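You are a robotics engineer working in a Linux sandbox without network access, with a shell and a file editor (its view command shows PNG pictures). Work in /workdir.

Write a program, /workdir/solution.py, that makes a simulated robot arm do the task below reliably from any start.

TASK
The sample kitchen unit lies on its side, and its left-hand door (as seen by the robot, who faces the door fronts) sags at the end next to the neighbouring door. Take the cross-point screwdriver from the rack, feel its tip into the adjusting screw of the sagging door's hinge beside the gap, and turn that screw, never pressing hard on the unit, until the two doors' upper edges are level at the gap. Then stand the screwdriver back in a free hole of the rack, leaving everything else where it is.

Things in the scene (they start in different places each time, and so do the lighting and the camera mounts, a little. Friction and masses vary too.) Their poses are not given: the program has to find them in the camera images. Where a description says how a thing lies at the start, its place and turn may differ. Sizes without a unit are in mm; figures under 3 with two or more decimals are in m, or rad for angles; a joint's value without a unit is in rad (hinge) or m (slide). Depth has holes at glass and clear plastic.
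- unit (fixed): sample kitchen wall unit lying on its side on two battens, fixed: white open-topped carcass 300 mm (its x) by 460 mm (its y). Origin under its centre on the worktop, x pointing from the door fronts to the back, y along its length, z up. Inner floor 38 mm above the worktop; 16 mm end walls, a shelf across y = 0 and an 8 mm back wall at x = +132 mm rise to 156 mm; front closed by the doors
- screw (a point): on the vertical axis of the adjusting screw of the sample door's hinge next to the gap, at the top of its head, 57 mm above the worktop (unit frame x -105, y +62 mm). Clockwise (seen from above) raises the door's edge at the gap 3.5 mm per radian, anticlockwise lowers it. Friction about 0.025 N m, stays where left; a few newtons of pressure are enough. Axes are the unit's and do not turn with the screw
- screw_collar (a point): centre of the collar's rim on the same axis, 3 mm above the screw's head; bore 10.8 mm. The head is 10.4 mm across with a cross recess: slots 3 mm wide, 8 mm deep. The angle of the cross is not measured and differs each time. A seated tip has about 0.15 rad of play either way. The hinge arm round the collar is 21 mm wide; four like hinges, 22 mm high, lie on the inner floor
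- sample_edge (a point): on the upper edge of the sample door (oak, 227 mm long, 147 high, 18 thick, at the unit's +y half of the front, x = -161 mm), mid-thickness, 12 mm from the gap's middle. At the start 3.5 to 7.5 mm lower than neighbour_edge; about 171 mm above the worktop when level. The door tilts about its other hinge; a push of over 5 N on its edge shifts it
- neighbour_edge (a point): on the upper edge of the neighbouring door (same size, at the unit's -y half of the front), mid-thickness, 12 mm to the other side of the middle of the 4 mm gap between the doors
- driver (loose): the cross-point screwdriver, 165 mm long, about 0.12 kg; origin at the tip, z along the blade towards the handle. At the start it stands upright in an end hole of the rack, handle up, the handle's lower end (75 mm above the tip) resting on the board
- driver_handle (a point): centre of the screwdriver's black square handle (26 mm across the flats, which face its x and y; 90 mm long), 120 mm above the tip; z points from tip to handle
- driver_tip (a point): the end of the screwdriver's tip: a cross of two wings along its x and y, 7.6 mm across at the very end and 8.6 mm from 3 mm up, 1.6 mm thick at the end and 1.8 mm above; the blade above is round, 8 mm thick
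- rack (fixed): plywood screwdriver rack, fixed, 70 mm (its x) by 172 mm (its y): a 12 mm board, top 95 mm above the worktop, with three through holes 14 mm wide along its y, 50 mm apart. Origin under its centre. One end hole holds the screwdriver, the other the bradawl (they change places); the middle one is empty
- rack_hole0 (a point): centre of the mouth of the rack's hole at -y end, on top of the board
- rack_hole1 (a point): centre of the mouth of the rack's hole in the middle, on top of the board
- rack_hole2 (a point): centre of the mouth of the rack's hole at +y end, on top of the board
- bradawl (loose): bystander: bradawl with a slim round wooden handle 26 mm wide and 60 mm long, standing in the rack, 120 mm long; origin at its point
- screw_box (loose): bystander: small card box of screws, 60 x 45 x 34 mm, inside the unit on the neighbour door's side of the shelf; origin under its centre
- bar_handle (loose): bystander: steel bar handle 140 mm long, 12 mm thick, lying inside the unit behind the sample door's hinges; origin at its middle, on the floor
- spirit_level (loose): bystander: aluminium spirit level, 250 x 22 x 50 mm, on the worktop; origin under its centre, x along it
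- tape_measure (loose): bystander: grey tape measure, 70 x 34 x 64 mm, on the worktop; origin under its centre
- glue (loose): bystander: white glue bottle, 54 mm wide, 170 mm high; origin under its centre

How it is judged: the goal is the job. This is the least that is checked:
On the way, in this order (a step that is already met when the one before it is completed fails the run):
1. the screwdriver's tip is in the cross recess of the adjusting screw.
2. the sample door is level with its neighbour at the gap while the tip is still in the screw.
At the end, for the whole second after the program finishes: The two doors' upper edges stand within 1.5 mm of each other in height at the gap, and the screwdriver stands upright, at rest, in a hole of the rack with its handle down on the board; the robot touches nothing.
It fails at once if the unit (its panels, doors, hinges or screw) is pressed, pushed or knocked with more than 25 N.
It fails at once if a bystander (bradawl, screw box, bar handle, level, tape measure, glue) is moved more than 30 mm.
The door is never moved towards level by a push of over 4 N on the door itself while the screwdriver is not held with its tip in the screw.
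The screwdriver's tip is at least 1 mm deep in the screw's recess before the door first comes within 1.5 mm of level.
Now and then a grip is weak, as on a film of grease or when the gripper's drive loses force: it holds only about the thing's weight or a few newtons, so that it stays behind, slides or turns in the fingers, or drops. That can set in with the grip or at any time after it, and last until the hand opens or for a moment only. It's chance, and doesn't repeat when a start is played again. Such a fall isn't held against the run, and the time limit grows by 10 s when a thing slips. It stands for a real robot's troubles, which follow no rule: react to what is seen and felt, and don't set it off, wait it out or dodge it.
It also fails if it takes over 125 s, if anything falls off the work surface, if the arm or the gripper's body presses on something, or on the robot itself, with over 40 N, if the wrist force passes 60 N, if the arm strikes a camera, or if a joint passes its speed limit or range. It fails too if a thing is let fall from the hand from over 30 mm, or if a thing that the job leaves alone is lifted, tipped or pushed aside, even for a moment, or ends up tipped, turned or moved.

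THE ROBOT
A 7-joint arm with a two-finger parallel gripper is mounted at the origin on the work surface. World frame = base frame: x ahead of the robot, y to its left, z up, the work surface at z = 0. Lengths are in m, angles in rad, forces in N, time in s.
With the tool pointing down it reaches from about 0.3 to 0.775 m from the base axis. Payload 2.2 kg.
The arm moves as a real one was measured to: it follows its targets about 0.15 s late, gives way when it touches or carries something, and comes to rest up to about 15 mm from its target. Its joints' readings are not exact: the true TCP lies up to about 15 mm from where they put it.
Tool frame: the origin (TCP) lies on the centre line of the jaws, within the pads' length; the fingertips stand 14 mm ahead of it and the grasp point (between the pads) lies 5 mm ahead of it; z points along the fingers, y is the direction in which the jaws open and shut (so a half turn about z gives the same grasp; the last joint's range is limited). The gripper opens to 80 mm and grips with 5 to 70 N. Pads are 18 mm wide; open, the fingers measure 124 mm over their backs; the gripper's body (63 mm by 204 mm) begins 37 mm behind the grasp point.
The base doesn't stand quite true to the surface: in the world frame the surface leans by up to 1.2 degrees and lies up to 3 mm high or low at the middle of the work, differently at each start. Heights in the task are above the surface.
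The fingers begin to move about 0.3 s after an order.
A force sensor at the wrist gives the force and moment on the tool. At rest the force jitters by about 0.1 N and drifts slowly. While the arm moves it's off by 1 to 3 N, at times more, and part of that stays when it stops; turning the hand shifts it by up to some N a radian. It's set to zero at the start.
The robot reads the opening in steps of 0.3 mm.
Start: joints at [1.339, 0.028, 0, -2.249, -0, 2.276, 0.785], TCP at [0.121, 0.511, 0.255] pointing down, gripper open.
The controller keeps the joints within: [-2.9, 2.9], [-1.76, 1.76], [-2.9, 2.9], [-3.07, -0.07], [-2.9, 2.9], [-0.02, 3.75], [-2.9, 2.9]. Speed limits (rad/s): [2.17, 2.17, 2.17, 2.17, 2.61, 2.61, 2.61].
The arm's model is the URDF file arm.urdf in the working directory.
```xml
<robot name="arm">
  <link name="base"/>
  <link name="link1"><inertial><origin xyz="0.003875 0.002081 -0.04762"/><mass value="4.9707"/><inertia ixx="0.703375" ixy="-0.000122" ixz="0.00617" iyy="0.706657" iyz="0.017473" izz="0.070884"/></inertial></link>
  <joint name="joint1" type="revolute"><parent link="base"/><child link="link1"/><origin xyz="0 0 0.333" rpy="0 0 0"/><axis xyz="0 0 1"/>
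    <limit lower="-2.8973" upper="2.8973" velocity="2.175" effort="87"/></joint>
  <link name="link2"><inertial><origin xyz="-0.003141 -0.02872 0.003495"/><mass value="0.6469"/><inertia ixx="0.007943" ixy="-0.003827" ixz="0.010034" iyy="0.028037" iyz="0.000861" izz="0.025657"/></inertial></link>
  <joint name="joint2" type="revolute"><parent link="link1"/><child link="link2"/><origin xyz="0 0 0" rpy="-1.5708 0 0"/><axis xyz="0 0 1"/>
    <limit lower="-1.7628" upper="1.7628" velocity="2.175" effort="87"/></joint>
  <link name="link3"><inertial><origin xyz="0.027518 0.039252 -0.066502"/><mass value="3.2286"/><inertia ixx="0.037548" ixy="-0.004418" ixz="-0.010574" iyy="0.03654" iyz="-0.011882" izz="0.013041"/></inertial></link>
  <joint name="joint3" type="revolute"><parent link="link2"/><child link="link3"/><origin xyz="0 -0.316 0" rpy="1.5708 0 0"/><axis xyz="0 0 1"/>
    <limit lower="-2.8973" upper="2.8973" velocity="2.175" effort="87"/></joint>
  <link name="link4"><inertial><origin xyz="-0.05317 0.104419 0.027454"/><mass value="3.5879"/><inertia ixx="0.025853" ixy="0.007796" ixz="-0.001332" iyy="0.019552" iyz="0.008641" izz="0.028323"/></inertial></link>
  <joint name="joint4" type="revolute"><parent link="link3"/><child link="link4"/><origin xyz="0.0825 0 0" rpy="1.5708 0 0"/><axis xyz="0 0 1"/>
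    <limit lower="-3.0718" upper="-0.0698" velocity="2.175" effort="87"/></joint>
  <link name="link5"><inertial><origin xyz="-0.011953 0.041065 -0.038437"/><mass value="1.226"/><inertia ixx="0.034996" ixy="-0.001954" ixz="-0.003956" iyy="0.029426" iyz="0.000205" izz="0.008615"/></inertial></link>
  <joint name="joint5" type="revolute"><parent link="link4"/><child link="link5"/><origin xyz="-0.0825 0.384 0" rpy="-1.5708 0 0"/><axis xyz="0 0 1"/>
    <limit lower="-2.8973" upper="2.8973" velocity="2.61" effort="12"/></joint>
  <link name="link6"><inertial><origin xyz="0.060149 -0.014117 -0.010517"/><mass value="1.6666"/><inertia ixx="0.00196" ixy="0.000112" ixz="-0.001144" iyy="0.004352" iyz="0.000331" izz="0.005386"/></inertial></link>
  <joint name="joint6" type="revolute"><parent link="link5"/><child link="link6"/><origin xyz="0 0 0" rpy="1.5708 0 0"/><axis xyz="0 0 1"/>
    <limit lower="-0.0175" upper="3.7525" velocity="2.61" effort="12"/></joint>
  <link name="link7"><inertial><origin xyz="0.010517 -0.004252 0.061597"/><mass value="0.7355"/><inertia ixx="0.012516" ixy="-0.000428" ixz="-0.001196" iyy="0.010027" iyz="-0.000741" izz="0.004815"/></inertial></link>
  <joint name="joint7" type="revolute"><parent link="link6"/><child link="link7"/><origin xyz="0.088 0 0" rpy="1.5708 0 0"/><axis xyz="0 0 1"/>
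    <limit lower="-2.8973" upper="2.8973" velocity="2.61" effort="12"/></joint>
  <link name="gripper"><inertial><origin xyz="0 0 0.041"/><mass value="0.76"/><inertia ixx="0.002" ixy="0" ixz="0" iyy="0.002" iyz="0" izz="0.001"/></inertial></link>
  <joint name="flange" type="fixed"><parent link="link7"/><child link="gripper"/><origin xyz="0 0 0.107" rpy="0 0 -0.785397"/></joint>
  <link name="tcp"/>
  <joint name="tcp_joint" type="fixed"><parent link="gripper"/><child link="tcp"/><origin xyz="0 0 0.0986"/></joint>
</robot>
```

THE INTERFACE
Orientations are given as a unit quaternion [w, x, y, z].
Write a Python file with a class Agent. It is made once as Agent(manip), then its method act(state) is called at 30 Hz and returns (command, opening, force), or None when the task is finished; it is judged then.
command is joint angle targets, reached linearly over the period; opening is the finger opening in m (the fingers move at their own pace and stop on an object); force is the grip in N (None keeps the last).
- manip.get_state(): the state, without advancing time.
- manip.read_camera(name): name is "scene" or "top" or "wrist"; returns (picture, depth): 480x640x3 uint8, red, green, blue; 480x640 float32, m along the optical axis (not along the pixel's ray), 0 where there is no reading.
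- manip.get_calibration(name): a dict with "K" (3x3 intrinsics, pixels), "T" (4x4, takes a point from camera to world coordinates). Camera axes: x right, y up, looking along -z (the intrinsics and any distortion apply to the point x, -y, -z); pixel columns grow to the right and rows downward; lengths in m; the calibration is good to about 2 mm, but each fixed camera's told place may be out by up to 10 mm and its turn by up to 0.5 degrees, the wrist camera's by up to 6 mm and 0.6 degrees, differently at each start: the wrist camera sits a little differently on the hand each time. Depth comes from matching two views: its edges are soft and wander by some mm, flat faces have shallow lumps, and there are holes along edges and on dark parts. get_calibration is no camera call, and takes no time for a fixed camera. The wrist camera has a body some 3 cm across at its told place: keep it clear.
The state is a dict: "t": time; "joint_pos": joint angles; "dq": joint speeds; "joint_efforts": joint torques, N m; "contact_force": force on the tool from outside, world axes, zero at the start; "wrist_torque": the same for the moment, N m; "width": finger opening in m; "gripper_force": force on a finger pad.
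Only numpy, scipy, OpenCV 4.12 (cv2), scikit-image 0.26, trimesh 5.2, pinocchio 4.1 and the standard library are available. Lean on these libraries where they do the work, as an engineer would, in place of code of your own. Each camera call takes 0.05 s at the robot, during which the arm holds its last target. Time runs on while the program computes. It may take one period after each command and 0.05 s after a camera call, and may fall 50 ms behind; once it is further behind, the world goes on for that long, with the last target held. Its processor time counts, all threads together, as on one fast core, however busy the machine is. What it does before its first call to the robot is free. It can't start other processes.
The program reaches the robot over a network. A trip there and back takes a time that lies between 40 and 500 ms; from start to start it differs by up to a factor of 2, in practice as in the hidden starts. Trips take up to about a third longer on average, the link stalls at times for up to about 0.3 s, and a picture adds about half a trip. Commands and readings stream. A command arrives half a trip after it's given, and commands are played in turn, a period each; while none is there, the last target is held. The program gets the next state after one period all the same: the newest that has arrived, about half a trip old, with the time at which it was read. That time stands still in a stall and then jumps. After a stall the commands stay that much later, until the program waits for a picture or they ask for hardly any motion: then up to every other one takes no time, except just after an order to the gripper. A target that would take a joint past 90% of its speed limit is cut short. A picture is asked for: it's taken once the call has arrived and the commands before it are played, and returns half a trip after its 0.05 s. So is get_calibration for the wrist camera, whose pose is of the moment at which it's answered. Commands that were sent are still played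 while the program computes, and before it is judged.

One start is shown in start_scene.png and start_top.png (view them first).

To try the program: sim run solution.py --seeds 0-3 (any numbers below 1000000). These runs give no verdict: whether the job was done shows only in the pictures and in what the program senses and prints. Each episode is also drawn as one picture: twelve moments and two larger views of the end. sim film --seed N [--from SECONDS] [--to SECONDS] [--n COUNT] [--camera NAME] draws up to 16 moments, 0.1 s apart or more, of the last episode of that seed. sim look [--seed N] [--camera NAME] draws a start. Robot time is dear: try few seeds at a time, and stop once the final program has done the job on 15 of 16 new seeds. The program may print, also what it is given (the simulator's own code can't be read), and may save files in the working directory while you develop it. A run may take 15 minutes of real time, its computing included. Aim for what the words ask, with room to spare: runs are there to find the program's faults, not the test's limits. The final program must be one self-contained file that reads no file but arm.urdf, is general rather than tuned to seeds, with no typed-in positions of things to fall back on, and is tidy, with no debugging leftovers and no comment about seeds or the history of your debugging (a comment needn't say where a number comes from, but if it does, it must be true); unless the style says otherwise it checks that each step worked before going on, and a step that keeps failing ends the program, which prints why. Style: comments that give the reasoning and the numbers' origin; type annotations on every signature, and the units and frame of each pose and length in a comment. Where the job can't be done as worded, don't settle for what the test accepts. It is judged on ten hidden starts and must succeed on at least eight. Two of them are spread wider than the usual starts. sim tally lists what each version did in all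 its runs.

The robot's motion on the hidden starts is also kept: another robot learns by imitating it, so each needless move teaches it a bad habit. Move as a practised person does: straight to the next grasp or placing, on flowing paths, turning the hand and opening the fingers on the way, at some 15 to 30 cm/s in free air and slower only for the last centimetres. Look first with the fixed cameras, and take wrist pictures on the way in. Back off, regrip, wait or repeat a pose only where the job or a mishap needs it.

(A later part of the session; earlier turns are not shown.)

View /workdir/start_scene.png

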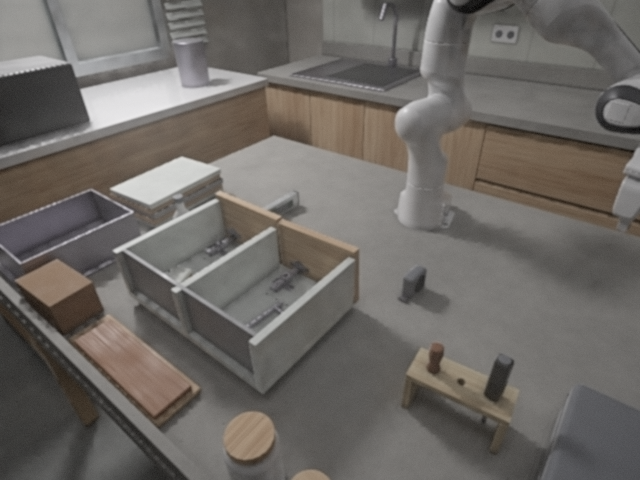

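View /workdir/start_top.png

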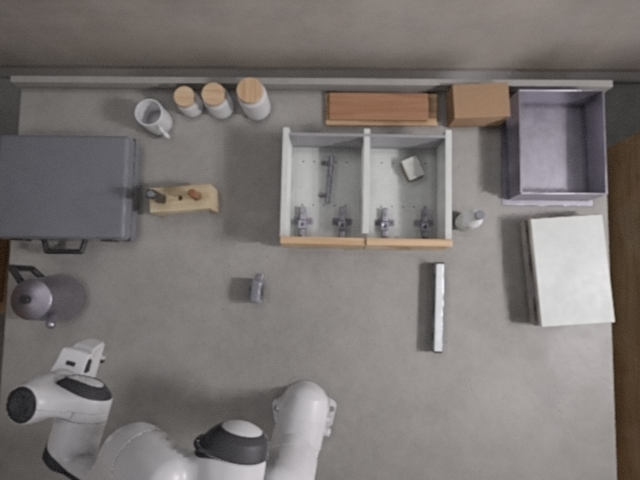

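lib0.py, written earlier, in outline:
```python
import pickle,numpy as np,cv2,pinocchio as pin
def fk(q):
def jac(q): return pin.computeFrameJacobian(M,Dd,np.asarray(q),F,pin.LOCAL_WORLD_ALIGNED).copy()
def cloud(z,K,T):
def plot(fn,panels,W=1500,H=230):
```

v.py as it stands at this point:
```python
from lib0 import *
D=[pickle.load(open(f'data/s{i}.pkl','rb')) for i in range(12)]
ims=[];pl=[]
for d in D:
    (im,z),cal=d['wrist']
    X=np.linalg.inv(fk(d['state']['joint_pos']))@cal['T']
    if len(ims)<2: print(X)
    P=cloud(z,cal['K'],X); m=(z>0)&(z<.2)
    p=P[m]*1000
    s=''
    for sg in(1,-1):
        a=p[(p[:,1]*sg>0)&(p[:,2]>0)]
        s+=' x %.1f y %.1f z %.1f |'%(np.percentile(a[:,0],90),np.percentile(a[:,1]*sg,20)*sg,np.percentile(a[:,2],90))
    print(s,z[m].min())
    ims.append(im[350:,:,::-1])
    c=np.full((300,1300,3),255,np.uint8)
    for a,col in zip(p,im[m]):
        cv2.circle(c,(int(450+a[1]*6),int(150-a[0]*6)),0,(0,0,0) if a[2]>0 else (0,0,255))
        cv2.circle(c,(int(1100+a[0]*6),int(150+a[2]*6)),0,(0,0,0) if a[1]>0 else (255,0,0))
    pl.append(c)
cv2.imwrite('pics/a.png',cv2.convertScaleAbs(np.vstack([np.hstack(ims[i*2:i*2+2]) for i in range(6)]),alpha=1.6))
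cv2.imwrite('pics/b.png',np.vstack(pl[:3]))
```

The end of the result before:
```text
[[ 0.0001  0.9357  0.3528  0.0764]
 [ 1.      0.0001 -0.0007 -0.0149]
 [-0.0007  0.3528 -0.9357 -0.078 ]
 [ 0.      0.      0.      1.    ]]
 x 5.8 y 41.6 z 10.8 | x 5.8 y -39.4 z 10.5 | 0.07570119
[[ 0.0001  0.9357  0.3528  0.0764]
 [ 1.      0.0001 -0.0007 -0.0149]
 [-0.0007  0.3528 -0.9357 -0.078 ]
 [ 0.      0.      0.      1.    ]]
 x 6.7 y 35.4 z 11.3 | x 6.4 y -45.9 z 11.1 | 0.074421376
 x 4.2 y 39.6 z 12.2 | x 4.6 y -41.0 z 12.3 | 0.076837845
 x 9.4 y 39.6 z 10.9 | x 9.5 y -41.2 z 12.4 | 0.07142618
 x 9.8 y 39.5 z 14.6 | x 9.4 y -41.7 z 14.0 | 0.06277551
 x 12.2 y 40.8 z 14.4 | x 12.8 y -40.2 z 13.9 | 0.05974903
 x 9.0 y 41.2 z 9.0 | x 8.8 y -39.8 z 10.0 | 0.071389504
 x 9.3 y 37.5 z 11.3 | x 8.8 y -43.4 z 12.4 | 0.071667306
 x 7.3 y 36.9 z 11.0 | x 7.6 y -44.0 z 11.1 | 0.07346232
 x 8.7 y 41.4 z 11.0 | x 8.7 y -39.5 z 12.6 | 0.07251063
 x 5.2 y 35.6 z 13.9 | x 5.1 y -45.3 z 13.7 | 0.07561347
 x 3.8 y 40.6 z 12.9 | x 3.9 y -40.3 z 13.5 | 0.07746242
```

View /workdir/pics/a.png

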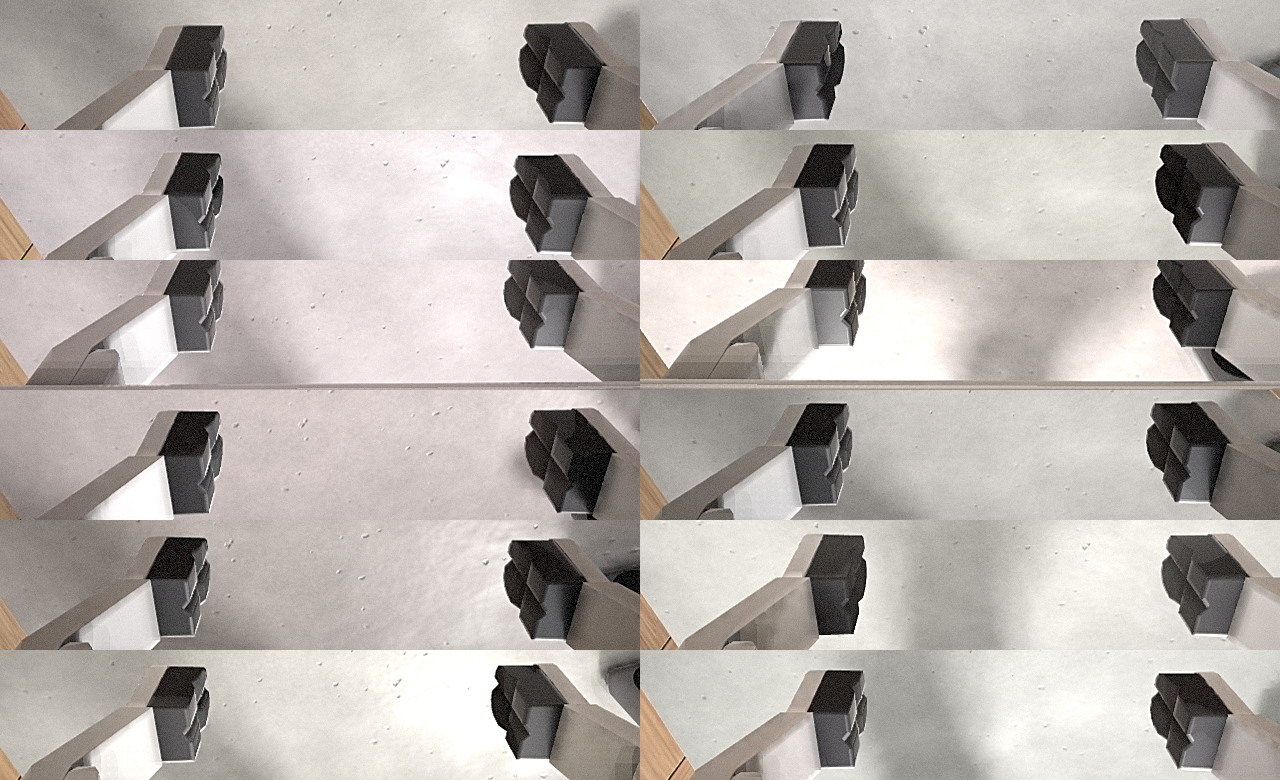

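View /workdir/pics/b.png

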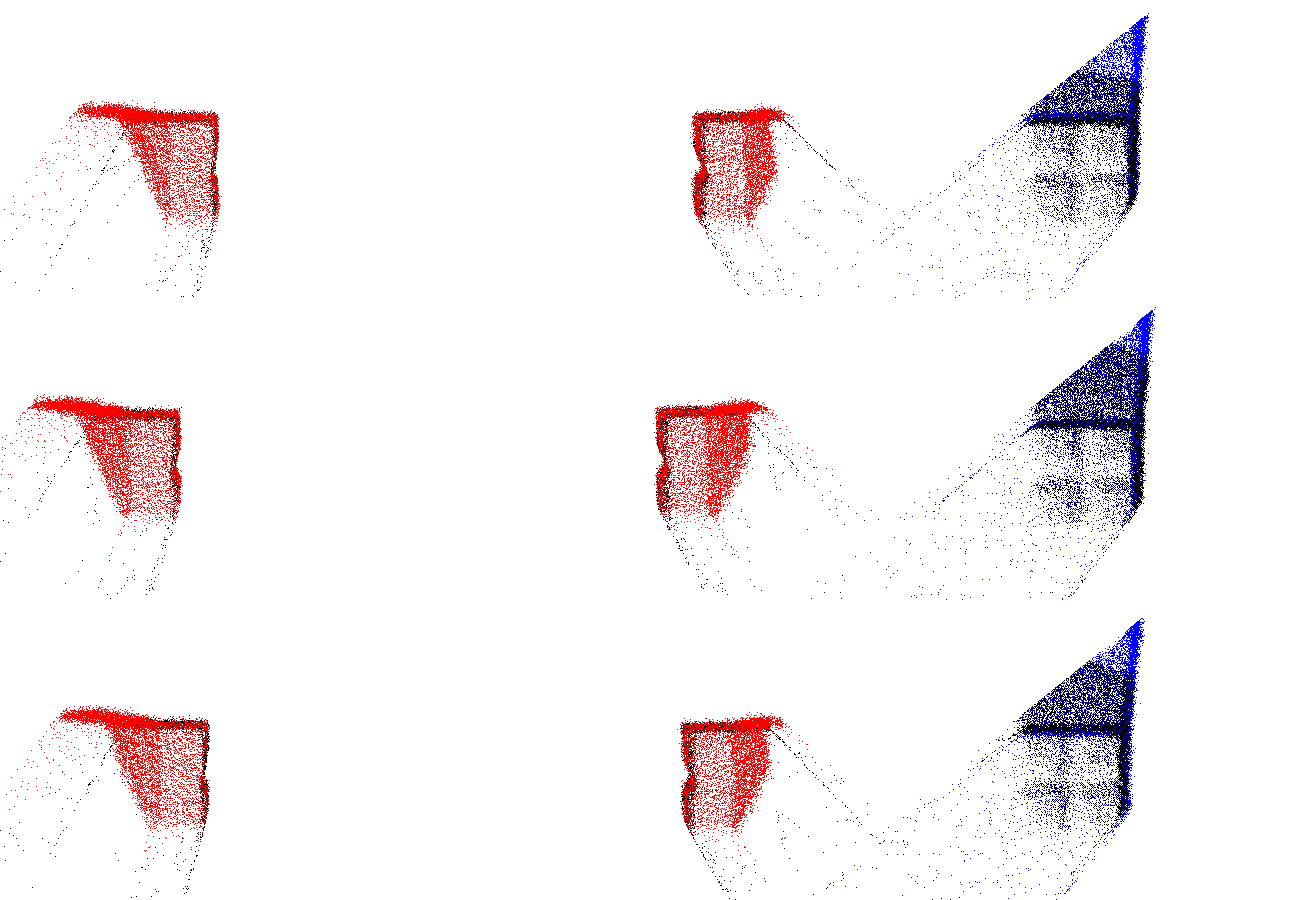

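```bash
cd /workdir; cat > per.py <<'E'
import cv2, numpy as np
from scipy.optimize import least_squares
from scipy.spatial.transform import Rotation
Array=np.ndarray
def rot_z(a): 
    c,s=np.cos(a),np.sin(a); return np.array([[c,-s,0],[s,c,0],[0,0,1.]])
def pose(R,p):
    T=np.eye(4);T[:3,:3]=R;T[:3,3]=p;return T
def apply(T,p): return np.asarray(p)@T[:3,:3].T+T[:3,3]
inv=np.linalg.inv
class View:
    def __init__(s,rgb,depth,K,T): s.rgb,s.depth,s.K,s.T=rgb,depth,K,T
    def points(s,frame,step=1):
        v,u=np.nonzero(s.depth[::step,::step]);v=v*step;u=u*step;z=s.depth[v,u];K=s.K
        p=np.stack([(u-K[0,2])/K[0,0]*z,-(v-K[1,2])/K[1,1]*z,-z],-1)
        return apply(inv(frame)@s.T,p),s.rgb[v,u].astype(np.float32)
    def project(s,p):
        c=apply(inv(s.T),p);K=s.K
        return np.stack([K[0,2]-K[0,0]*c[...,0]/c[...,2],K[1,2]+K[1,1]*c[...,1]/c[...,2]],-1)
def warmth(c): return (c[...,0]-c[...,2])/(c[...,0]+c[...,2]+1)
def find_worktop(view):
    p,_=view.points(np.eye(4),4)
    p=p[(np.abs(p[:,2])<.05)&(np.hypot(p[:,0],p[:,1])<.8)]
    A=np.c_[p[:,:2],np.ones(len(p))];c=np.array([0,0,np.median(p[:,2])])
    for band in(.025,.012,.006,.006):
        k=np.abs(A@c-p[:,2])<band;c=np.linalg.lstsq(A[k],p[k,2],rcond=None)[0]
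    return pose(Rotation.from_rotvec([c[1],-c[0],0]).as_matrix(),[0,0,c[2]])
CELL=.005
def match(layers,half,yaws):
    # layers: (points xy, weight function)
    n=int(half/CELL);g=np.mgrid[-n:n+1,-n:n+1]*CELL;best=(-np.inf,None)
    maps=[]
    for p,_ in layers:
        h=np.histogram2d(p[:,0],p[:,1],bins=(260,360),range=((-.1,1.2),(-.9,.9)))[0]
        maps.append((h>0).astype(np.float32))
    for a in yaws:
        x=np.cos(a)*g[0]+np.sin(a)*g[1];y=np.cos(a)*g[1]-np.sin(a)*g[0]
        s=sum(cv2.matchTemplate(m,w(x,y).astype(np.float32),cv2.TM_CCORR) for m,(_,w) in zip(maps,layers))
        i,j=np.unravel_index(s.argmax(),s.shape)
        if s[i,j]>best[0]: best=(s[i,j],np.array([-.1+(i+n+.5)*CELL,-.9+(j+n+.5)*CELL,a]))
    return best
def wall_dist(x,y):
    along=np.hypot(np.minimum(abs(x+.161),abs(x-.132)),np.maximum(abs(y)-.23,0))
    across=np.hypot(np.minimum(abs(abs(y)-.222),abs(y)),np.maximum(abs(x)-.15,0))
    return np.minimum(along,across)
def local(p,f): return ((p[:,:2]-f[:2])@rot_z(f[2])[:2,:2]).T
def share(m): return m/m.sum()
def find_unit(view,W):
    p,_=view.points(W);p=p[(p[:,2]>.14)&(p[:,2]<.185)]
    def w(x,y):
        d=wall_dist(x,y);return share(d<.007)-share((d>.02)&(d<.04))
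    s,f=match([(p,w)],.32,np.radians(np.arange(-45,46,3)))
    p=p[wall_dist(*local(p,f))<.02]
    f=least_squares(lambda f:wall_dist(*local(p,f)),f,loss='soft_l1',f_scale=.008).x
    return pose(rot_z(f[2]),[f[0],f[1],0]),s
def find_rack(view,W):
    p,c=view.points(W)
    board=p[(abs(p[:,2]-.095)<.012)&(warmth(c)>.08)];tall=p[(p[:,2]>.125)&(p[:,2]<.2)]
    def box(x,y): return np.maximum(abs(x)-.035,abs(y)-.086)
    def hole(x,y): return np.hypot(x,abs(y)-.05)
    s,f=match([(board,lambda x,y:share((box(x,y)<0)&(hole(x,y)>.018))-share(abs(box(x,y)-.012)<.008)),
      (tall,lambda x,y:share(hole(x,y)<.012)-share((box(x,y)<.01)&(hole(x,y)>.025)))],.12,np.radians(np.arange(-90,90,6)))
    b=board[box(*local(board,f))<.01]
    f=least_squares(lambda f:np.maximum(box(*local(b,f))+.006,0),f).x
    x,y=local(tall,f)
    hs=[np.percentile(tall[np.hypot(x,y-e)<.02,2],90) for e in(-.05,.05)]
    return pose(rot_z(f[2]),[f[0],f[1],0]),(-.05,.05)[int(np.argmax(hs))],s,hs
def mount_error(view,width):
    p,_=view.points(np.eye(4))
    p=p[(abs(p[:,0])<.025)&(abs(p[:,1])<.065)&(abs(p[:,2])<.025)]
    e=np.zeros(3)
    tip=p[p[:,2]>.003]
    e[0]=np.percentile(tip[:,0],85)-.009
    e[1]=(np.percentile(tip[tip[:,1]>0,1],20)+np.percentile(tip[tip[:,1]<0,1],80))/2
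    for _ in range(3):
        x,y,z=(p-e).T;out=abs(y)-width/2
        e[2]+=np.median(z[(abs(x)<.006)&(out>.003)&(out<.007)])+.004
        z=p[:,2]-e[2]
        e[0]+=np.median(x[(z>0)&(z<.01)&(out>.003)&(out<.008)&(x>0)])-.009
        k=(abs(x)<.006)&(z>-.001)&(z<.01)&(abs(out)<.004)
        e[1]+=(np.median(y[k&(y>0)])+np.median(y[k&(y<0)]))/2
    return e,np.median(y[k&(y>0)])-np.median(y[k&(y<0)])
E
cat > v.py <<'E'
from lib0 import *
from per import *
import time
cv2.setNumThreads(1)
D=[pickle.load(open(f'data/s{i}.pkl','rb')) for i in range(12)]
ims=[];es=[]
for d in D:
    (im,z),cal=d['top'];v=View(im,z,cal['K'],cal['T']);t=time.process_time()
    W=find_worktop(v);U,s=find_unit(v,W);R,e,s2,hs=find_rack(v,W);t=time.process_time()-t
    (im2,z),cal=d['wrist'];X=inv(fk(d['state']['joint_pos']))@cal['T']
    me,w=mount_error(View(im2,z,cal['K'],X),d['state']['width']);es.append(me)
    print(U[:2,3],'%.2f'%s,R[:2,3],e,'%.2f'%s2,np.array(hs),'%.2f'%t,me*1000,w)
    o=cv2.resize(im[...,::-1],None,fx=2,fy=2)
    for p in [apply(W@U,[-.105,.062,.057]),apply(W@U,[-.161,0,.171]),apply(W@R,[0,0,.095]),apply(W@R,[0,e,.185])]+[apply(W@R,[a*.035,b*.086,.095]) for a in(-1,1) for b in(-1,1)]:
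        cv2.circle(o,tuple(np.round(v.project(p)*2+.5).astype(int).tolist()),2,(0,0,255),-1)
    ims.append(o[300:600,220:860])
print(np.mean(es,0))
cv2.imwrite('pics/a.png',np.vstack([np.hstack(ims[i*3:i*3+3]) for i in range(4)]))
E
python3 v.py
```

View /workdir/pics/a.png

```text
[ 0.5982 -0.0468] 0.84 [0.4783 0.348 ] -0.05 1.82 [0.1848 0.1525] 0.70 [-3.5992  1.2533 -1.316 ] 0.08091025522498518
[ 0.6423 -0.0004] 0.88 [0.5208 0.3769] 0.05 1.78 [0.1578 0.1865] 0.61 [-2.8957 -5.0685 -0.3782] 0.08116023753464785
[ 0.5762 -0.1674] 0.86 [0.5324 0.3046] -0.05 1.82 [0.1855 0.1523] 0.57 [-4.9809 -0.5456  0.6572] 0.08071385710976507
[ 0.6001 -0.0926] 0.82 [0.5755 0.3196] 0.05 1.80 [0.1564 0.183 ] 0.59 [ 0.1422 -0.6658 -1.9527] 0.08076318548556605
[ 0.6154 -0.0846] 0.87 [0.5096 0.3144] -0.05 1.79 [0.1858 0.1538] 0.56 [ 0.3769 -0.87    5.3426] 0.08074173516503097
[ 0.6573 -0.0956] 0.91 [0.4947 0.2778] -0.05 1.72 [0.1859 0.1534] 0.55 [3.1764 0.4799 3.5662] 0.0809590372463129
[ 0.6346 -0.1925] 0.86 [0.4055 0.2859] -0.05 1.77 [0.1855 0.1548] 0.56 [-0.3836  0.8429 -3.5545] 0.08110423351463356
[ 0.6416 -0.0844] 0.90 [0.3609 0.3808] 0.05 1.75 [0.1542 0.1843] 0.55 [-0.3838 -2.842  -0.8804] 0.08078629709952229
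[ 0.595  -0.0306] 0.85 [0.468  0.3509] -0.05 1.80 [0.1852 0.1554] 0.54 [-1.9014 -3.4427 -0.9384] 0.08086037839167051
[ 0.6812 -0.0718] 0.91 [0.6076 0.2854] 0.05 1.79 [0.1538 0.1871] 0.54 [-0.6838  1.132  -1.0978] 0.08075911433638222
[ 0.6451 -0.0492] 0.86 [0.5057 0.365 ] 0.05 1.79 [0.1512 0.1842] 0.57 [-4.2823 -4.7501  3.268 ] 0.08092931065311813
[ 0.571 -0.155] 0.83 [0.415  0.3364] -0.05 1.72 [0.1844 0.1534] 0.56 [-5.4847  0.2585  2.0784] 0.0809755981199845
[-0.0017 -0.0012  0.0004]
```

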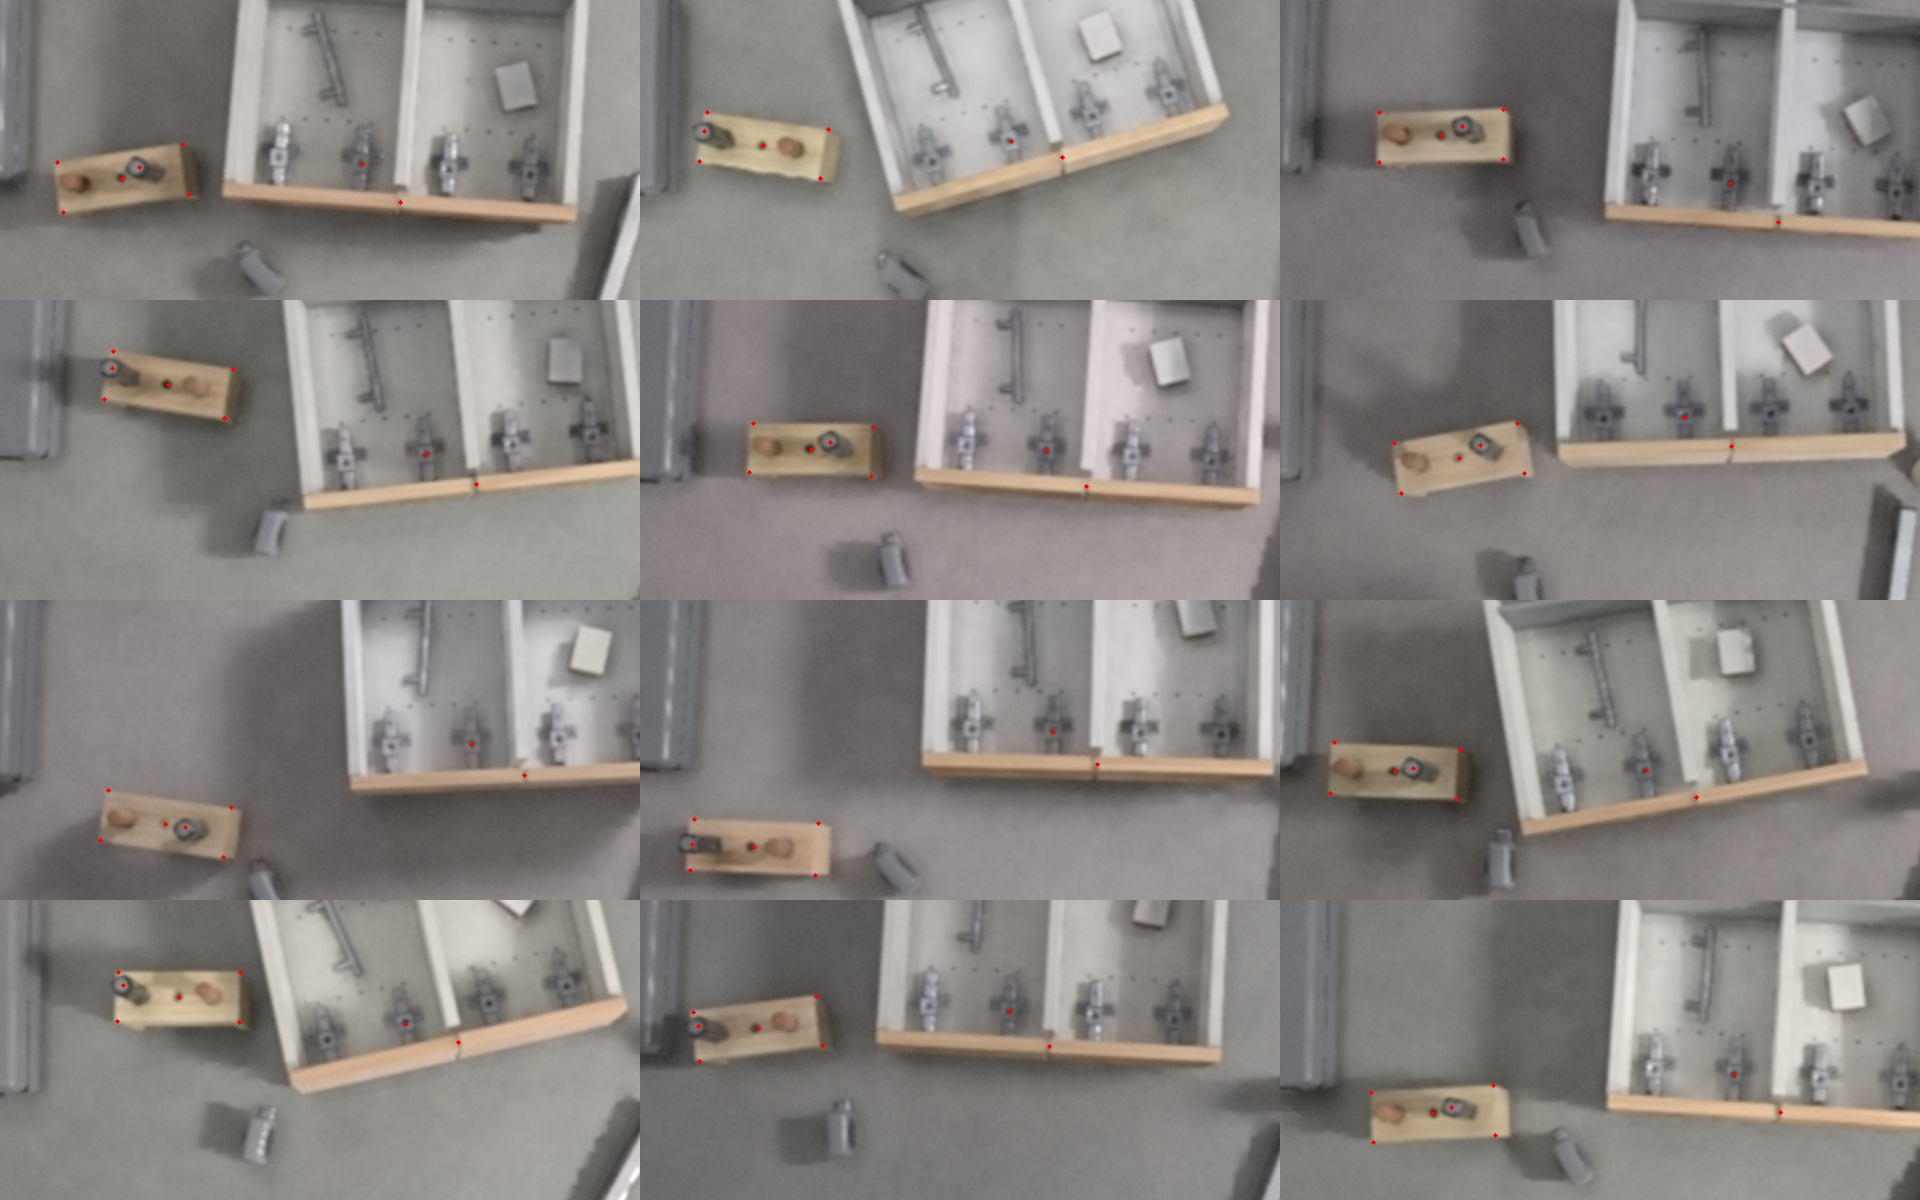

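```bash
cd /workdir; cat per.py > ex1.py; cat >> ex1.py <<'E'
import pinocchio as pin, pickle
M=pin.buildModelFromUrdf('arm.urdf');Dd=M.createData();F=M.getFrameId('tcp')
def fk(q):
    pin.framesForwardKinematics(M,Dd,np.asarray(q));return Dd.oMf[F].homogeneous.copy()
def jac(q): return pin.computeFrameJacobian(M,Dd,np.asarray(q),F,pin.LOCAL_WORLD_ALIGNED).copy()
def ik(T,q):
    q=q.copy();a=[0,1,3,4,5,6]
    for _ in range(6):
        C=fk(q);e=np.r_[T[:3,3]-C[:3,3],pin.log3(T[:3,:3]@C[:3,:3].T)]
        q[a]+=np.linalg.solve(jac(q)[:,a],e)
    return q
DOWN=np.diag([1.,-1,-1])
class Agent:
    def __init__(s,m):
        s.m=m;s.g=s.run();s.log=[];s.pics=[]
    def act(s,st):
        s.st=st
        try: next(s.g)
        except StopIteration:
            pickle.dump(dict(log=s.log,pics=s.pics,W=s.W,U=s.U,R=s.R,e=s.e,X=s.X),open('data/last.pkl','wb'));return None
        s.log.append((st,s.q.copy()));return s.q,.08,None
    def pic(s):
        im,z=s.m.read_camera('wrist');s.pics.append((im,z,s.K,fk(s.m.get_state()['joint_pos'])@s.X))
    def go(s,p,T,lin=False):
        p=np.array(p);n=int(T*30);p0=s.p
        for i in range(1,n+1):
            u=i/n;u=u if lin else u**3*(10-15*u+6*u*u);s.p=p0+(p-p0)*u
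            s.q=ik(s.W@pose(rot_z(s.p[3])@DOWN,s.p[:3]),s.q);yield
    def run(s):
        s.q=s.st['joint_pos'].copy()
        c=s.m.get_calibration('top');v=View(*s.m.read_camera('top'),c['K'],c['T'])
        s.W=find_worktop(v);s.U,_=find_unit(v,s.W);s.R,s.e,_,_=find_rack(v,s.W)
        c=s.m.get_calibration('wrist');s.K=c['K'];s.X=inv(fk(s.q))@c['T']
        T=inv(s.W)@fk(s.q);s.p=np.r_[T[:3,3],np.arctan2(T[1,0],T[0,0])]
        h=apply(s.R,[0,s.e,.185])
        yield from s.go(np.r_[h+[0,0,.06],0.2],2.2);yield from s.go(s.p,1);s.pic()
        sc=apply(s.U,[-.105,.062,.057])
        yield from s.go(np.r_[sc[:2],.34,0.2],2.2);yield from s.go(s.p,.6);s.pic()
        yield from s.go(np.r_[sc[:2],.23,0.2],1);yield from s.go(s.p,1);s.pic()
        p=s.p
        for a in range(3):
            d=np.eye(4)[a]*.012
            yield from s.go(p+d,1.5,1);yield from s.go(p+d,.5);yield from s.go(p-d,3,1);yield from s.go(p,1.5,1);yield from s.go(p,.5)
        for y in(-.5,-1.1,-1.7):
            yield from s.go(np.r_[p[:2],.215,y],1.2);yield from s.go(s.p,.7);s.pic()
E
sim run ex1.py --seeds 0; cp data/last.pkl data/e0.pkl
cat > v.py <<'E'
from lib0 import *
d=pickle.load(open('data/e0.pkl','rb'));L=d['log']
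t=np.array([l[0]['t'] for l in L]);q=np.array([l[0]['joint_pos'] for l in L]);c=np.array([l[1] for l in L])
P=np.array([fk(a)[:3,3] for a in q]);C=np.array([fk(a)[:3,3] for a in c]);i0=240
f=np.array([l[0]['contact_force'] for l in L])
g=np.array([l[0]['joint_efforts']-pin.computeGeneralizedGravity(M,Dd,l[0]['joint_pos']) for l in L])
plot('pics/a.png',[('cmd-q mrad',t,np.clip((c-q)*1000,-40,40)),('pos',t,np.clip(np.c_[P-C[i0],C-C[i0]]*1000,-20,20)),('q',t,np.clip((q-q[i0])*1000,-50,50)),('F',t,f),('tau',t,g)],H=300)
ims=[p[0][...,::-1] for p in d['pics']]
cv2.imwrite('pics/b.png',np.vstack([np.hstack(ims[:3]),np.hstack(ims[3:6])]))
E
python3 v.py
```

View /workdir/pics/a.png

View /workdir/pics/b.png

```text
seed 0: ran (41.19 s, 0.15 s of it while the program computed)
  peaks (forces smoothed over 0.04 s; joint_speed as a share of its limit): {'wrist_N': 1.25, 'joint_speed': 0.4}
seed 0 drawn, picture: /workdir/pics/film_13_0.png
1 run
```

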